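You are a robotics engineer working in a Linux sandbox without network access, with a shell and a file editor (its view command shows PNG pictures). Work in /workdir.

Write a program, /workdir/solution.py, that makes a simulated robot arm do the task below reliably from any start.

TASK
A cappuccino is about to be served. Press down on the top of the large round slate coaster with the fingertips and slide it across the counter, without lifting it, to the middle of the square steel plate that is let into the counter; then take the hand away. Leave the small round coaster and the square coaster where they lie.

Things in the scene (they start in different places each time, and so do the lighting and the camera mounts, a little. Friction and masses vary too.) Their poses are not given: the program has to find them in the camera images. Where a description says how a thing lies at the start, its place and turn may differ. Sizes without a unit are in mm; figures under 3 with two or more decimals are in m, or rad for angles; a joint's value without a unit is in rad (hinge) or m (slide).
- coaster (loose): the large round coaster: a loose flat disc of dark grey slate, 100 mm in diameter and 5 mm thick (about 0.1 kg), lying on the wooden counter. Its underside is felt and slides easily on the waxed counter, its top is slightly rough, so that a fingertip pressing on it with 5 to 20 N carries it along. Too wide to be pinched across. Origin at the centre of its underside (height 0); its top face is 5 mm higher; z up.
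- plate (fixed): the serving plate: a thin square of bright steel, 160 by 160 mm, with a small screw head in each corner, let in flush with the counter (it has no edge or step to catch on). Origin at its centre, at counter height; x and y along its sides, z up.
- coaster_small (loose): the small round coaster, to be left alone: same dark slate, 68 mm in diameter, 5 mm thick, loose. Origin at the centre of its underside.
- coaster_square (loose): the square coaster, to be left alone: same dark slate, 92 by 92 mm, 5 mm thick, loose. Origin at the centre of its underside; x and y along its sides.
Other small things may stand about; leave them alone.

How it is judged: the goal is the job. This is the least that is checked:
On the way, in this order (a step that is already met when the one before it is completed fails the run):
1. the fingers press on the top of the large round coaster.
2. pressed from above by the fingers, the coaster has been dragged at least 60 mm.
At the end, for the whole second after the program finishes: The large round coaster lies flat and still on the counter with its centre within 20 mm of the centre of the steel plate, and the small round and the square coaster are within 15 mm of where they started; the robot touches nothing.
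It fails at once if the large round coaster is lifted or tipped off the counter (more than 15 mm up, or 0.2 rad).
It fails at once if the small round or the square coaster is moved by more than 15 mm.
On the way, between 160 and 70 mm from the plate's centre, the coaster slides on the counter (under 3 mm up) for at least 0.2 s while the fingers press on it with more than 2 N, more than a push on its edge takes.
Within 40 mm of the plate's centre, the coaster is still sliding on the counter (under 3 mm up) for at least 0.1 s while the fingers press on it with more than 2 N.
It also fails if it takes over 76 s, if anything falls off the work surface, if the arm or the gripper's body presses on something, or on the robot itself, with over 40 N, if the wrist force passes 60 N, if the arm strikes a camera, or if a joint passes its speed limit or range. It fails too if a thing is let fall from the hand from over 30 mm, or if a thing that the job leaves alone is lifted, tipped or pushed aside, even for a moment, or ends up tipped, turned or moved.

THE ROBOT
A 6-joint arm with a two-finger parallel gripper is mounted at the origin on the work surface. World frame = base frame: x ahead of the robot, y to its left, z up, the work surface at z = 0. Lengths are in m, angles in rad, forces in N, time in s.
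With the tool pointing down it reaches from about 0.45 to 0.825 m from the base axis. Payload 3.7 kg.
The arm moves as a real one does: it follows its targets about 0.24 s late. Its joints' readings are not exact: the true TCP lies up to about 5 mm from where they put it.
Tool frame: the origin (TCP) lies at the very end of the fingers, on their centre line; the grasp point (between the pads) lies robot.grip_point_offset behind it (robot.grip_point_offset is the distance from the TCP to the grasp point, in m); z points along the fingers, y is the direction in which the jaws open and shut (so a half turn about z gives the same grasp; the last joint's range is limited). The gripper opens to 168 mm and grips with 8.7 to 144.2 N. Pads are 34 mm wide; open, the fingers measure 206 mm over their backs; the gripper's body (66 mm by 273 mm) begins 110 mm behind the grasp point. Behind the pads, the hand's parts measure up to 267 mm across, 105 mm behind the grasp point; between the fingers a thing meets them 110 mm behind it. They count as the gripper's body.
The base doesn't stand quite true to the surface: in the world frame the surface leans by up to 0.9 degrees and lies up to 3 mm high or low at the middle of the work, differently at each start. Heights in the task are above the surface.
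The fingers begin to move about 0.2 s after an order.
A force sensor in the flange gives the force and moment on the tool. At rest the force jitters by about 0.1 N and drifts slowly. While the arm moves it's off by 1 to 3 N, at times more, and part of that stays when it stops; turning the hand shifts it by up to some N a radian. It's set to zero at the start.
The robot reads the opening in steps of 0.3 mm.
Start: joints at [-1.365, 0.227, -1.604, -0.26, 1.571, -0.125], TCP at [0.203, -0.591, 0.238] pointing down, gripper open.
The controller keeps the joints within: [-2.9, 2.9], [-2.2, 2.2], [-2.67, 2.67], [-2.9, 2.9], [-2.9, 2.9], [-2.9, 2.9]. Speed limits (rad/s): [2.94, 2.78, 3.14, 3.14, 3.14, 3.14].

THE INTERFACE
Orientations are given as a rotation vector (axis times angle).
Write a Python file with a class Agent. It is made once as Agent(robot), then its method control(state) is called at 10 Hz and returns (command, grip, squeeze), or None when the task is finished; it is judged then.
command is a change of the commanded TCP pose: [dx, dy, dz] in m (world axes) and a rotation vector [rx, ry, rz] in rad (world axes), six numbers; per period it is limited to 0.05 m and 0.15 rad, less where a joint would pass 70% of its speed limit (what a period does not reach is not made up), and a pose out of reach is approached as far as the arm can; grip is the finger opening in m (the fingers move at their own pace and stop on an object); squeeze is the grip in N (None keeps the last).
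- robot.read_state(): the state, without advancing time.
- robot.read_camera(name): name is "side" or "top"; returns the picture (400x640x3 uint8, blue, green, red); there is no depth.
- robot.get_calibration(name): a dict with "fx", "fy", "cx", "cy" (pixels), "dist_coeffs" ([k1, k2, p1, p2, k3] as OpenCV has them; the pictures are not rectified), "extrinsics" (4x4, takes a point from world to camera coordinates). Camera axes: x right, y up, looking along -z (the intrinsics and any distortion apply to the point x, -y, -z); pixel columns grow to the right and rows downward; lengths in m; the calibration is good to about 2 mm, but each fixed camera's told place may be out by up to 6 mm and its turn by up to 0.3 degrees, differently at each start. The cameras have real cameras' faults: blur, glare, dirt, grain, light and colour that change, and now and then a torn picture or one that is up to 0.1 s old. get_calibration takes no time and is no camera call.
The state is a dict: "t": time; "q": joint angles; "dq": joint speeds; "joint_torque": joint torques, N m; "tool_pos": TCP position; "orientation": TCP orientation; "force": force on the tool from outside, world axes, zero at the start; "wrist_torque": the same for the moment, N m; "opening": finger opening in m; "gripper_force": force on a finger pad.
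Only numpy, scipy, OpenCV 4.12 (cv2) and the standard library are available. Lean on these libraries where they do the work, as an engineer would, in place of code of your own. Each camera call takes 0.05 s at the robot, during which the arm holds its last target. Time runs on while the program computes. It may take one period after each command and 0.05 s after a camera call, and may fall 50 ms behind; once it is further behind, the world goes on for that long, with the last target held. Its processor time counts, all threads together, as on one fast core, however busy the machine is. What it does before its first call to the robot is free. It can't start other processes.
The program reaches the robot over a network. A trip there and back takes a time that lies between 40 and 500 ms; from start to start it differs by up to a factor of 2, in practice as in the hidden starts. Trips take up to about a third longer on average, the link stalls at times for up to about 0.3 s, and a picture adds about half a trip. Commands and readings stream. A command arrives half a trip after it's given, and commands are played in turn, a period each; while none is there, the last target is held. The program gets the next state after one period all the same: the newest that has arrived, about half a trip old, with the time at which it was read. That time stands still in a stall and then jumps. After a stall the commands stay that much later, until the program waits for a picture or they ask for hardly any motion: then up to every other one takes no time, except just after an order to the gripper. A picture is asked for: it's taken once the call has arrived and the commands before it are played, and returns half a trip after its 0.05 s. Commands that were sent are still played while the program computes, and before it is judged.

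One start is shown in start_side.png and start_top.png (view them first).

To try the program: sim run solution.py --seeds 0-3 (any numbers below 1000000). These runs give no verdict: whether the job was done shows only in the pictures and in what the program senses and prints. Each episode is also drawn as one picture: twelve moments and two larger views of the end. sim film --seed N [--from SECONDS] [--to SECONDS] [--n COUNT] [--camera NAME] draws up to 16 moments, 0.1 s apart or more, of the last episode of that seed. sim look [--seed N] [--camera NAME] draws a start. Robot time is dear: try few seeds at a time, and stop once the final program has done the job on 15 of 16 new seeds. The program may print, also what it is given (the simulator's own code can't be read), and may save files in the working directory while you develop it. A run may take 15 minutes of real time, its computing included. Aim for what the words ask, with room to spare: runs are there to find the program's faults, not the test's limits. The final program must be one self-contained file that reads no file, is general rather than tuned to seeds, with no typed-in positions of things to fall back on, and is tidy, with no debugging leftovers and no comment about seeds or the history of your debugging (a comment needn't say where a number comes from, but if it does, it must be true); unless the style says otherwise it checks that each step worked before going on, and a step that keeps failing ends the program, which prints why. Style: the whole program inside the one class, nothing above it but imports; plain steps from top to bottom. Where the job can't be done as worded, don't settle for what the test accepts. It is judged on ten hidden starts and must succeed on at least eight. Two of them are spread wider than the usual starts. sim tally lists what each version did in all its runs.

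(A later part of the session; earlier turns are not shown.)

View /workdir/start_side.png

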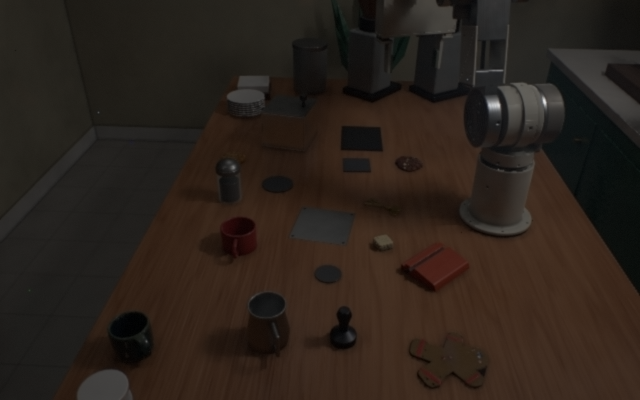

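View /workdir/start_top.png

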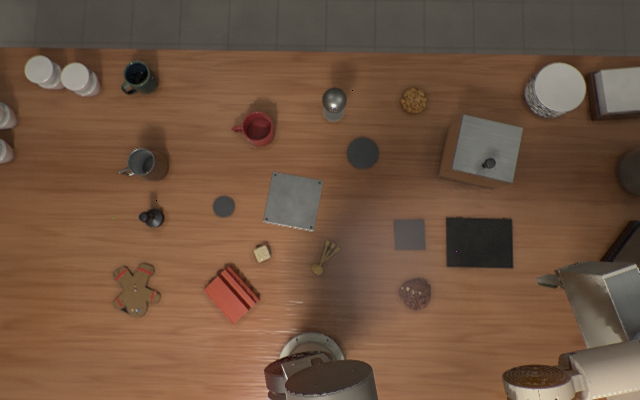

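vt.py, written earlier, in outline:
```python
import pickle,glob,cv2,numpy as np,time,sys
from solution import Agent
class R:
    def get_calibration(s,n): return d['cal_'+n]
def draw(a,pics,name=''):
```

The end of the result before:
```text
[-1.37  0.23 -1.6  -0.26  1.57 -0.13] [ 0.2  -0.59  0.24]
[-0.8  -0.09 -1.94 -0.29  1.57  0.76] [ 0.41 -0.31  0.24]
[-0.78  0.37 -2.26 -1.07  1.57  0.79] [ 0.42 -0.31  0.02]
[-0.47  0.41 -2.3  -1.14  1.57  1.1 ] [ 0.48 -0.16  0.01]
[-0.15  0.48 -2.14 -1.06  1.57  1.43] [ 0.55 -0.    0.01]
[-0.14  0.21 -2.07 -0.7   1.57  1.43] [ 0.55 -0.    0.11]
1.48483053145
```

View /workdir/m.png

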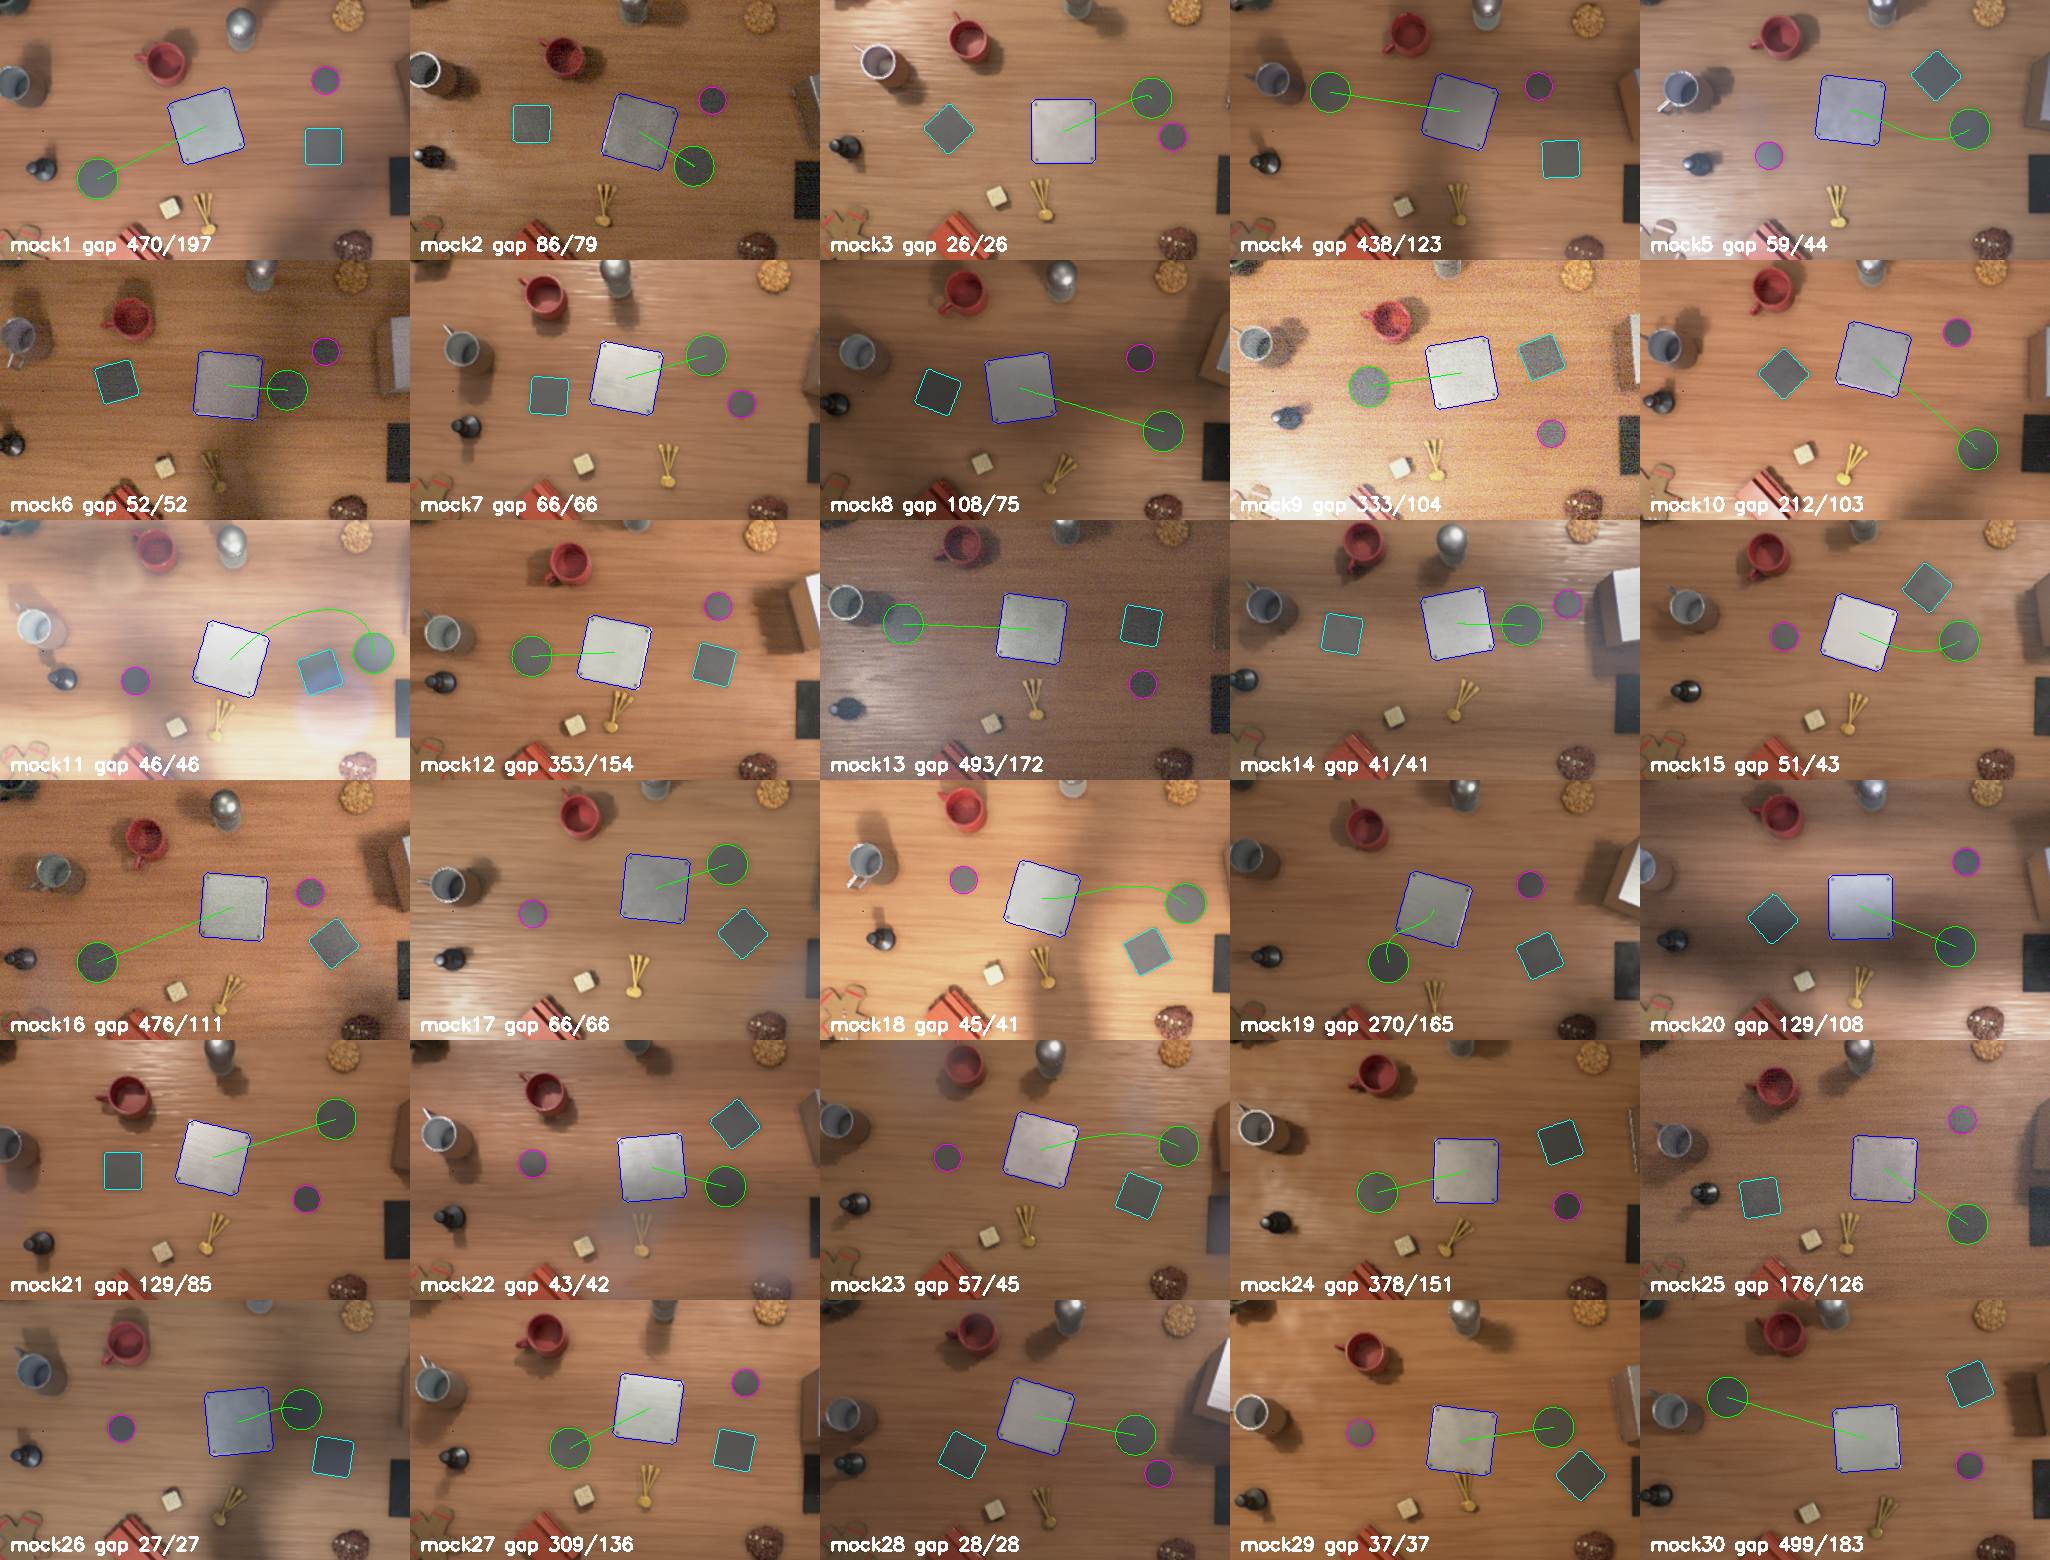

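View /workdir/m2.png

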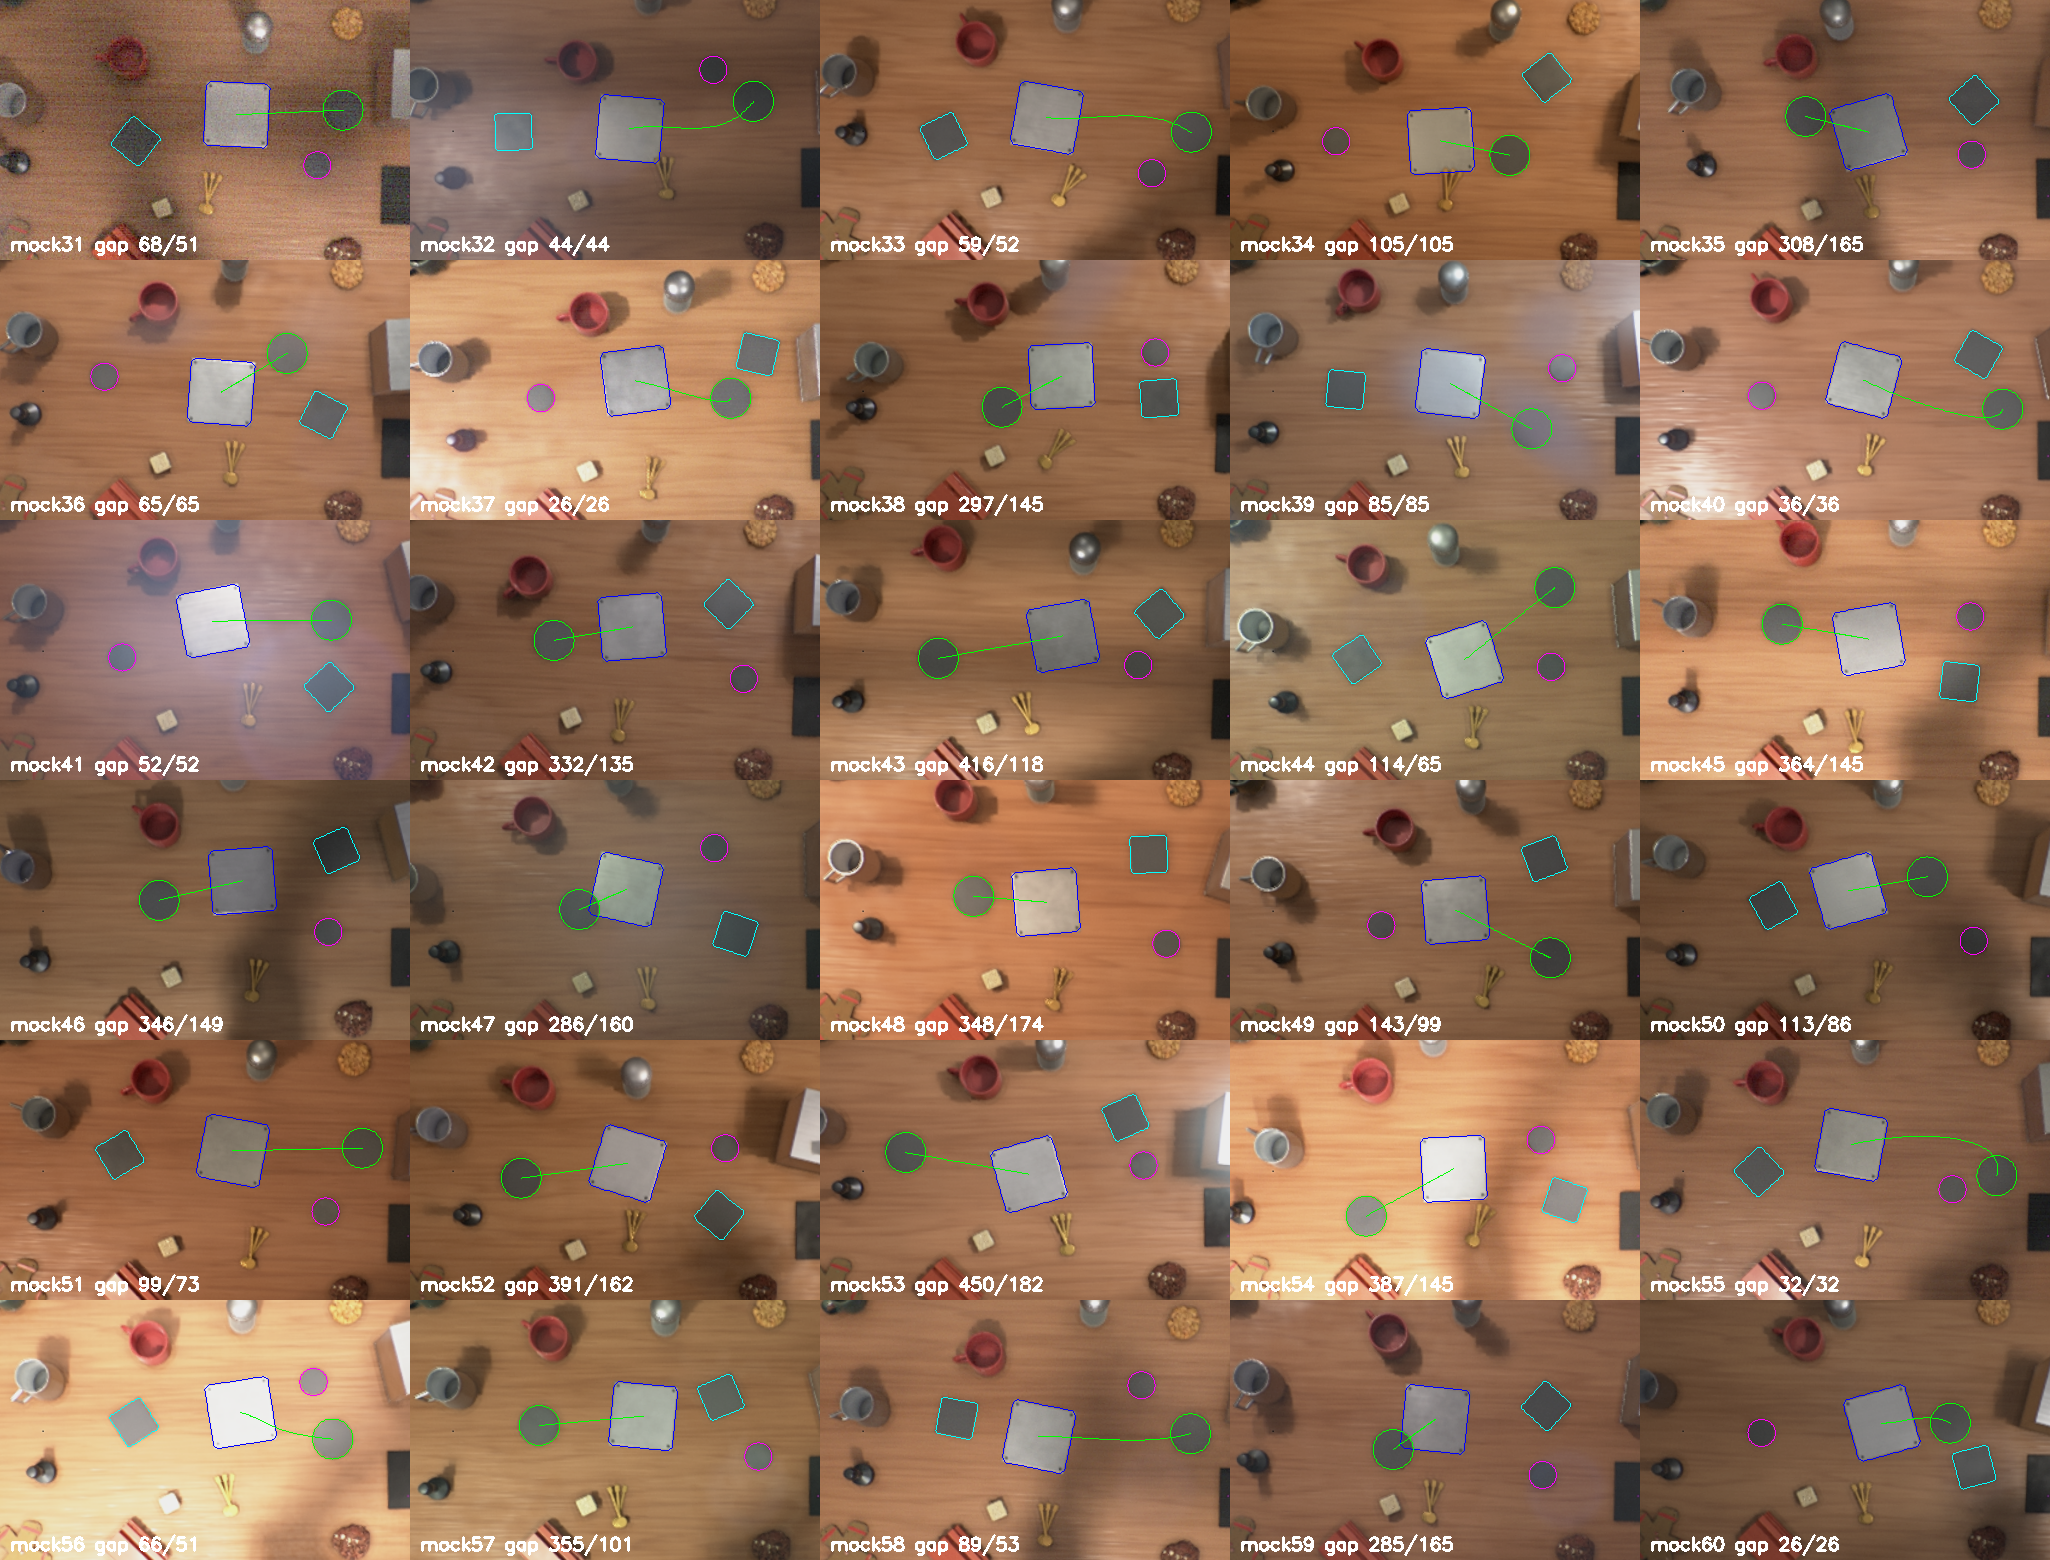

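```bash
cd /workdir; cat > show.py <<'E'
from vt import *
import vt
fs=sorted(glob.glob('data/r*'))[-int(sys.argv[1]):]
ims=[]
for f in fs:
    D=pickle.load(open(f,'rb'))
    for n in('top','side'): d['cal_'+n]=D['cal'][n]
    im=draw(a,{'top':D['pics'][0][1].astype('f4'),'side':D['pics'][1][1].astype('f4')},f[-8:-4])
    end=a.to_map(D['pics'][-1][1],'top',0)[::-1,::-1]
    ims+= [im,end.copy()]
sheet(ims,4 if len(fs)>3 else 2,'m.png')
E
for s in 11 19 13; do sim run dev.py --seeds $s; done; python3 show.py 3
```

View /workdir/m.png

```text
seed 11: ran (13.31 s, 0.56 s of it while the program computed)
  peaks (forces smoothed over 0.04 s; joint_speed as a share of its limit): {'wrist_N': 3.1, 'joint_speed': 0.27}
  printed:
    Stopped: the arm did not reach its target.
    press t 5.8-11.7 Fz -1.5..1.1 mean 0.1 lat 0.8 z 69.3->189.2
    coaster [ 0.51  -0.345] r 0.616 plate [0.495 0.019] qmax [1.37 0.57 1.92 0.92 1.57 0.13]
seed 11 drawn, picture: /workdir/pics/film_3_11.png
1 run
seed 19: ran (56.67 s, 0.8 s of it while the program computed)
  peaks (forces smoothed over 0.04 s; joint_speed as a share of its limit): {'wrist_N': 15.31, 'joint_speed': 0.29}
  printed:
    The coaster lies 35.6 mm from the middle of the plate.
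    The coaster lies 5.6 mm from the middle of the plate.
    press t 6.9-46.0 Fz -1.1..14.5 mean 3.4 lat 1.0 z 53.1->9.0
    slide t 18.3-50.0 Fz 5.2..15.5 mean 10.0 lat 4.2 z 8.3->9.0
    coaster [0.395 0.181] r 0.434 plate [0.531 0.068] qmax [1.37 0.46 2.54 1.25 1.57 0.38]
seed 19 drawn, picture: /workdir/pics/film_4_19.png
1 run
seed 13: ran (14.58 s, 0.62 s of it while the program computed)
  peaks (forces smoothed over 0.04 s; joint_speed as a share of its limit): {'wrist_N': 1.86, 'joint_speed': 0.26}
  printed:
    Stopped: the arm did not reach its target.
    press t 7.1-13.0 Fz -1.5..1.1 mean 0.4 lat 4.0 z 53.2->205.2
    coaster [0.586 0.386] r 0.702 plate [0.572 0.059] qmax [1.37 0.64 1.78 0.85 1.57 0.39]
seed 13 drawn, picture: /workdir/pics/film_5_13.png
1 run
```

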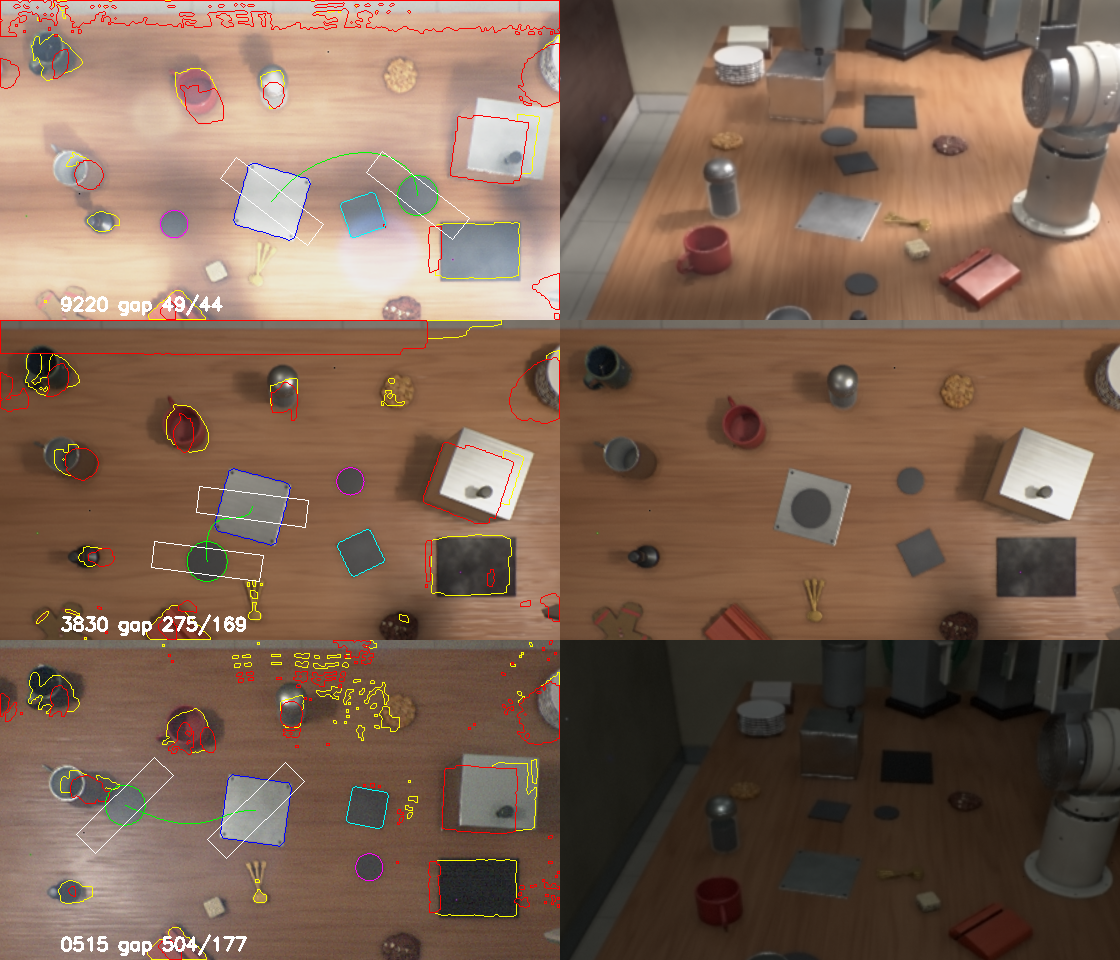

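```bash
cd /workdir; cat > lg.py <<'E'
import pickle,numpy as np,glob,sys
np.set_printoptions(precision=1,suppress=True,linewidth=200)
D=pickle.load(open(sorted(glob.glob('data/r*'))[-int(sys.argv[1])],'rb'))
t0,t1,k=map(float,sys.argv[2:5])
for i,(ph,s,t) in enumerate(D['log']):
    if i%k==0 and t0<=s['t']<=t1: print(i,ph,'%.2f'%s['t'],t*1e3,(s['tool_pos']-t)*1e3,'%.2f'%(s['tool_pos'][2]*1e3),s['force'],s['wrist_torque'])
print(D['found'])
E
python3 lg.py 3 0 12 4; python3 lg.py 1 5 13 5; python3 lg.py 2 6 29 4
```

```text
0  0.00 [ 211.7 -587.4  238. ] [-8.8 -3.3  0. ] 237.96 [0. 0. 0.] [ 0. -0. -0.]
4  3.15 [ 355.4 -509.   238. ] [-152.5  -81.7    0. ] 237.97 [ 0.1 -0.  -0.1] [0. 0. 0.]
8  3.55 [ 490.5 -373.7  238. ] [-242.6 -198.9    0.7] 238.67 [-3.2 -1.9  1.5] [-0.2  0.2 -0. ]
12  3.95 [ 510.1 -345.1  231.2] [-112.1 -129.4    7.5] 238.69 [1.1 0.2 1. ] [-0.1 -0.1  0. ]
16  4.35 [ 510.1 -345.1  186.2] [-15.7 -19.4  52.6] 238.88 [3.6 1.6 0.1] [ 0.3 -0.2  0. ]
20  4.74 [ 510.1 -345.1  119.8] [ -8.3  -8.4 101.7] 221.58 [0.3 0.7 0.5] [ 0. -0.  0.]
24  5.15 [ 510.1 -345.1   56.5] [ -7.6  -7.6 111.3] 167.84 [0.8 0.6 1.5] [ 0. -0.  0.]
28  5.55 [ 510.1 -345.1   20.8] [-7.8 -7.4 80. ] 100.73 [1.  0.6 0.6] [ 0. -0.  0.]
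32 press 5.95 [ 510.1 -345.1   19. ] [-8.4 -6.8 24.3] 43.34 [ 1.4 -0.5 -0.2] [ 0. -0.  0.]
36 press 6.34 [ 510.1 -345.1   19. ] [-7.5 -6.5  2.3] 21.34 [ 0.9 -0.5 -0. ] [ 0. -0. -0.]
40 press 6.75 [ 510.1 -345.1   19. ] [-7.3 -6.5  1. ] 19.95 [0.4 0.3 0.6] [ 0. -0.  0.]
44 press 7.15 [ 510.1 -345.1   19. ] [-7.4 -6.4  0.6] 19.58 [0.8 0.6 0.3] [ 0. -0.  0.]
48 press 7.55 [ 510.1 -345.1   19. ] [-7.4 -6.4  0.5] 19.54 [0.5 0.3 0.3] [ 0. -0.  0.]
52 press 7.95 [ 510.1 -345.1   19. ] [-7.4 -6.4  0.5] 19.53 [0.8 0.2 0.1] [ 0. -0.  0.]
56 press 8.35 [ 510.1 -345.1   19. ] [-7.4 -6.4  0.5] 19.54 [0.8 0.3 0.1] [ 0. -0.  0.]
60 press 8.75 [ 510.1 -345.1   19. ] [-7.4 -6.4  0.5] 19.54 [0.9 0.3 0.1] [ 0. -0.  0.]
64 press 9.15 [ 510.1 -345.1   19. ] [-7.4 -6.4  0.5] 19.53 [0.7 0.1 0.1] [ 0. -0.  0.]
68 press 9.55 [ 510.1 -345.1   19. ] [-7.4 -6.4  0.5] 19.54 [0.5 0.5 0.3] [ 0. -0.  0.]
72 press 9.94 [ 510.1 -345.1   33.7] [ -7.4  -6.4 -14.1] 19.54 [0.5 0.3 0.4] [ 0. -0.  0.]
76 press 10.35 [ 510.1 -345.1   86.3] [ -7.7  -6.1 -66.6] 19.71 [ 1.1  0.4 -0.4] [ 0. -0.  0.]
80 press 10.75 [ 510.1 -345.1  154.2] [  -7.4   -6.4 -106. ] 48.22 [ 0.8 -0.3 -0.3] [ 0. -0. -0.]
84 press 11.15 [ 510.1 -345.1  212.9] [  -6.9   -6.9 -105.9] 107.03 [ 0.6  0.5 -0.5] [ 0. -0.  0.]
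88 press 11.55 [ 510.1 -345.1  238. ] [ -6.7  -7.  -63.9] 174.07 [ 0.4  0.2 -0.2] [ 0. -0.  0.]
[('steel plate', array([0.5, 0. , 1.3])), ('large coaster', array([ 0.5, -0.3,  0. ])), ('small coaster', array([0.4, 0.3, 0. ])), ('square coaster', array([ 0.5, -0.2,  0.3]))]
30  5.14 [585.9 386.1 238. ] [  27.2 -167.4    0.3] 238.29 [ 4.  -1.1  0.5] [ 0.2 -0.   0.1]
35  5.64 [585.9 386.1 200.5] [-18.9 -68.9  37.7] 238.15 [ 2.4 -0.9 -0. ] [0.2 0.1 0.1]
40  6.14 [585.9 386.1 119.9] [-21.8 -63.9  88. ] 207.84 [ 3.4 -1.9  0.9] [0.  0.  0.1]
45  6.64 [585.9 386.1  44. ] [-21.8 -63.7  87.7] 131.74 [ 3.  -2.3  0.3] [ 0.  -0.   0.1]
50 press 7.14 [585.9 386.1  19. ] [-22.5 -64.   34.2] 53.25 [ 3.5 -2.2  0.2] [ 0.  -0.   0.1]
55 press 7.64 [585.9 386.1  19. ] [-22.3 -63.4   2.2] 21.20 [ 3.1 -2.7  0.3] [0.  0.  0.1]
60 press 8.14 [585.9 386.1  19. ] [-22.3 -63.3   0.7] 19.73 [ 3.1 -2.3  0.6] [0.  0.  0.1]
65 press 8.64 [585.9 386.1  19. ] [-22.4 -63.4   0.5] 19.53 [ 3.4 -1.9  0.6] [0.  0.  0.1]
70 press 9.14 [585.9 386.1  19. ] [-22.4 -63.4   0.5] 19.52 [ 3.4 -2.1  0.8] [0.  0.  0.1]
75 press 9.64 [585.9 386.1  19. ] [-22.4 -63.4   0.5] 19.52 [ 3.3 -2.2  0.7] [0.  0.  0.1]
80 press 10.14 [585.9 386.1  19. ] [-22.4 -63.4   0.5] 19.51 [ 3.5 -2.3  0.4] [0.  0.  0.1]
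85 press 10.64 [585.9 386.1  19. ] [-22.4 -63.4   0.5] 19.51 [ 3.4 -2.1  0.6] [0.  0.  0.1]
90 press 11.14 [585.9 386.1  20.8] [-22.4 -63.4  -1.2] 19.51 [ 3.5 -1.9  0.5] [0.  0.  0.1]
95 press 11.64 [585.9 386.1  70.7] [-22.9 -63.6 -50.9] 19.83 [ 3.4 -2.  -0.3] [0.  0.  0.1]
100 press 12.14 [585.9 386.1 154.2] [-22.1 -63.3 -91. ] 63.21 [ 3.2 -2.3 -0.4] [ 0.  -0.   0.1]
105 press 12.64 [585.9 386.1 223.3] [-21.6 -63.  -79.4] 143.96 [ 3.6 -2.2 -0.3] [ 0.  -0.   0.1]
[('steel plate', array([0.6, 0.1, 1.4])), ('large coaster', array([0.6, 0.4, 0. ])), ('small coaster', array([ 0.4, -0.2, -0. ])), ('square coaster', array([ 0.6, -0.2,  1.4]))]
40  6.17 [395.  180.8  70.8] [ 1.1 -0.3 94.4] 165.24 [-0.3  0.2 -1. ] [ 0. -0. -0.]
44  6.57 [395.  180.8  25.8] [ 1.1 -0.3 72.2] 98.01 [-1.6  1.   0.4] [ 0. -0.  0.]
48 press 6.97 [395.  180.8  19. ] [-0.3 -0.6 22.3] 41.26 [ 0.2 -0.2 -1.2] [ 0. -0.  0.]
52 press 7.37 [395.  180.8  19. ] [-0.3 -0.5  1.1] 20.11 [-1.  -0.  -0.5] [ 0. -0.  0.]
56 press 7.77 [395.  180.8  19. ] [ 0.3 -0.1  0.6] 19.55 [-0.9 -0.4 -0.5] [ 0. -0.  0.]
60 press 8.17 [395.  180.8  19. ] [ 0.1 -0.2  0.2] 19.19 [-1.1 -0.3 -0.3] [ 0. -0.  0.]
64 press 8.57 [395.  180.8  18.7] [ 0.  -0.2  0.5] 19.16 [-1.1 -0.3 -0.3] [ 0. -0.  0.]
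68 press 8.97 [395.  180.8  17.9] [ 0.1 -0.2  1.3] 19.14 [-1.4 -0.2 -0.5] [ 0. -0.  0.]
72 press 9.37 [395.  180.8  16.9] [-0.  -0.2  1.3] 18.15 [-1.1 -0.1 -0.6] [ 0. -0.  0.]
76 press 9.77 [395.  180.8  16.3] [ 0.  -0.2  1.3] 17.52 [-1.   0.4 -0.3] [ 0. -0.  0.]
80 press 10.17 [395.  180.8  15.6] [ 0.1 -0.1  1.3] 16.84 [-0.5  0.1 -0.5] [ 0. -0.  0.]
84 press 10.57 [395.  180.8  14.6] [-0.  -0.2  1.3] 15.88 [-0.6  0.2 -0.3] [ 0. -0. -0.]
88 press 10.97 [395.  180.8  13.9] [ 0.  -0.2  1.2] 15.10 [-1.2  0.3 -0.1] [ 0. -0.  0.]
92 press 11.37 [395.  180.8  13.2] [ 0.1 -0.1  1.3] 14.48 [-0.8  0.3 -0.4] [ 0. -0. -0.]
96 press 11.77 [395.  180.8  12.4] [ 0.  -0.2  1.3] 13.63 [-0.7  0.4 -0.6] [ 0. -0.  0.]
100 press 12.17 [395.  180.8  11.5] [-0.  -0.2  1.3] 12.74 [-0.4  0.1  0.1] [ 0. -0.  0.]
104 press 12.57 [395.  180.8  10.8] [ 0.1 -0.2  1.3] 12.08 [-0.3 -0.1 -0.1] [ 0. -0.  0.]
108 press 12.97 [395.  180.8  10.1] [ 0.1 -0.2  1.3] 11.34 [-0.5  0.7  0.1] [ 0. -0. -0.]
112 press 13.37 [395.  180.8   9.2] [ 0.  -0.2  1.3] 10.44 [-0.5  0.3 -0.1] [ 0. -0. -0.]
116 press 13.77 [395.  180.8   8.4] [ 0.  -0.2  1.3] 9.68 [-0.8  0.3 -0.1] [ 0. -0.  0.]
120 press 14.17 [395.  180.8   7.7] [ 0.1 -0.2  1.3] 9.00 [-0.9  0.3 -0.1] [ 0. -0.  0.]
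124 press 14.57 [395.  180.8   7.6] [ 0.3 -0.1  0.8] 8.37 [-2.8 -0.6  5.9] [-0.1  0.5  0. ]
128 press 14.97 [395.  180.8   7.6] [ 0.8 -0.   0.7] 8.28 [-5.5 -1.3 14.2] [-0.1  1.1  0. ]
132 press 15.37 [395.  180.8   7.6] [ 0.8 -0.   0.7] 8.27 [-5.5 -1.5 14.3] [-0.2  1.1  0. ]
136 press 15.77 [395.  180.8   7.6] [ 0.8 -0.   0.7] 8.27 [-5.2 -1.2 14.1] [-0.2  1.1  0. ]
140 press 16.17 [395.  180.8   7.6] [ 0.8 -0.   0.6] 8.27 [-5.6 -1.4 14. ] [-0.1  1.1  0. ]
144 press 16.57 [395.  180.8   7.7] [ 0.8 -0.   0.6] 8.28 [-5.9 -1.4 14.1] [-0.2  1.1  0. ]
148 press 16.97 [395.  180.8   7.7] [ 0.8 -0.   0.6] 8.27 [-5.8 -1.4 14.2] [-0.1  1.1  0. ]
152 press 17.37 [395.  180.8   7.8] [ 0.8 -0.   0.5] 8.28 [-5.7 -1.  14.1] [-0.2  1.1  0. ]
156 press 17.77 [395.  180.8   7.8] [ 0.8 -0.   0.5] 8.27 [-5.6 -1.1 14. ] [-0.2  1.1  0. ]
160 press 18.17 [395.  180.8   7.8] [ 0.8 -0.   0.4] 8.28 [-5.6 -1.4 14. ] [-0.2  1.1  0. ]
164 slide 18.57 [396.2 180.9   7.9] [-0.4 -0.1  0.4] 8.30 [-3.8 -0.9 10.9] [-0.1  0.5  0. ]
168 slide 18.97 [399.3 181.2   7.9] [-3.5 -0.4  0.4] 8.27 [-7.  -1.5 15.4] [-0.2  1.3  0. ]
172 slide 19.37 [404.3 181.6   7.9] [-6.6 -0.3  0.5] 8.35 [-4.4 -0.3 10.3] [-0.1  0.8  0. ]
176 slide 19.77 [411.3 182.    7.9] [-9.4 -0.1  0.5] 8.40 [-4.6 -0.1 10.6] [0.1 0.8 0. ]
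180 slide 20.17 [420.1 182.4   8. ] [-12.1  -0.    0.5] 8.47 [-4.8 -0.1 10.9] [0.1 0.9 0. ]
184 slide 20.57 [430.1 182.4   8.1] [-14.    0.4   0.4] 8.57 [-4.7 -0.1 11. ] [0.1 0.9 0. ]
188 slide 20.97 [440.1 181.9   8.3] [-14.3   1.1   0.4] 8.69 [-4.8 -0.3 11.3] [0.2 0.9 0. ]
192 slide 21.37 [450.1 180.8   8.4] [-14.3   1.9   0.4] 8.82 [-4.5 -0.2 11.4] [0.2 0.9 0. ]
196 slide 21.77 [459.9 179.    8.5] [-14.2   3.1   0.4] 8.94 [-4.4  0.3 10.6] [0.2 0.9 0. ]
200 slide 22.17 [469.5 176.1   8.6] [-13.9   4.5   0.4] 9.05 [-3.9  0.5 10.3] [0.3 0.8 0. ]
204 slide 22.57 [478.5 171.9   8.7] [-13.3   6.4   0.4] 9.15 [-4.3  0.8 10.1] [0.4 0.8 0. ]
208 slide 22.97 [486.6 166.1   8.8] [-12.1   8.7   0.4] 9.24 [-3.6  2.2  9.9] [0.5 0.7 0. ]
212 slide 23.37 [493.2 158.6   8.9] [-10.2  11.2   0.4] 9.30 [-3.2  2.3  8.6] [0.6 0.6 0. ]
216 slide 23.77 [498.  149.8   8.9] [-7.6 13.3  0.5] 9.34 [-2.5  2.4  8.2] [0.7 0.4 0. ]
220 slide 24.17 [500.9 140.3   8.8] [-5.1 14.6  0.5] 9.34 [-1.6  3.   7.1] [0.8 0.2 0. ]
224 slide 24.57 [502.6 131.    8.7] [-3.  14.5  0.6] 9.31 [-1.2  3.   6.5] [0.8 0.1 0. ]
228 slide 24.97 [503.3 124.1   8.7] [-1.1 12.1  0.6] 9.29 [-1.4  2.6  5.1] [0.6 0.1 0. ]
232 slide 25.37 [503.9 116.7   8.6] [-0.2 11.7  0.6] 9.17 [-1.2  4.   9.3] [ 1.1 -0.   0. ]
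236 slide 25.77 [504.6 107.4   8.5] [-0.3 14.1  0.6] 9.11 [-0.7  3.4  9.9] [ 1.1 -0.1  0. ]
240 slide 26.17 [505.7  97.5   8.4] [-0.8 15.5  0.6] 9.05 [-1.2  4.   9.6] [ 1.1 -0.   0. ]
244 slide 26.57 [508.1  87.8   8.4] [-2.2 15.4  0.6] 8.97 [-1.3  4.  10.6] [1.1 0.  0. ]
248 slide 26.97 [512.6  78.9   8.3] [-5.  14.4  0.6] 8.92 [-1.9  3.2  8.8] [1.  0.1 0. ]
252 slide 27.37 [519.   72.7   8.2] [-8.5 11.3  0.6] 8.88 [-2.5  3.4  8.5] [0.8 0.3 0. ]
256 slide 27.77 [524.3  69.8   8.2] [-7.8  6.6  0.7] 8.88 [-3.6  2.3 10.5] [0.8 0.6 0.1]
260 slide 28.17 [528.   68.5   8.2] [-5.6  3.8  0.7] 8.91 [-4.5  1.9 11.9] [0.7 0.8 0.1]
264 slide 28.57 [530.5  67.8   8.3] [-3.7  2.5  0.7] 8.94 [-4.7  1.6 12.3] [0.6 1.  0.1]
268 slide 28.97 [531.4  67.5   8.3] [-1.7  1.8  0.7] 8.97 [-5.3  1.2 12.8] [0.6 1.  0.1]
[('steel plate', array([0.5, 0.1, 1.3])), ('large coaster', array([0.4, 0.2, 0. ])), ('small coaster', array([ 0.6, -0.2,  0. ])), ('square coaster', array([ 0.4, -0.2,  0.5])), ('large coaster', array([0.5, 0.1, 0. ])), ('large coaster', array([ 0.5,  0.1, -0. ]))]
```

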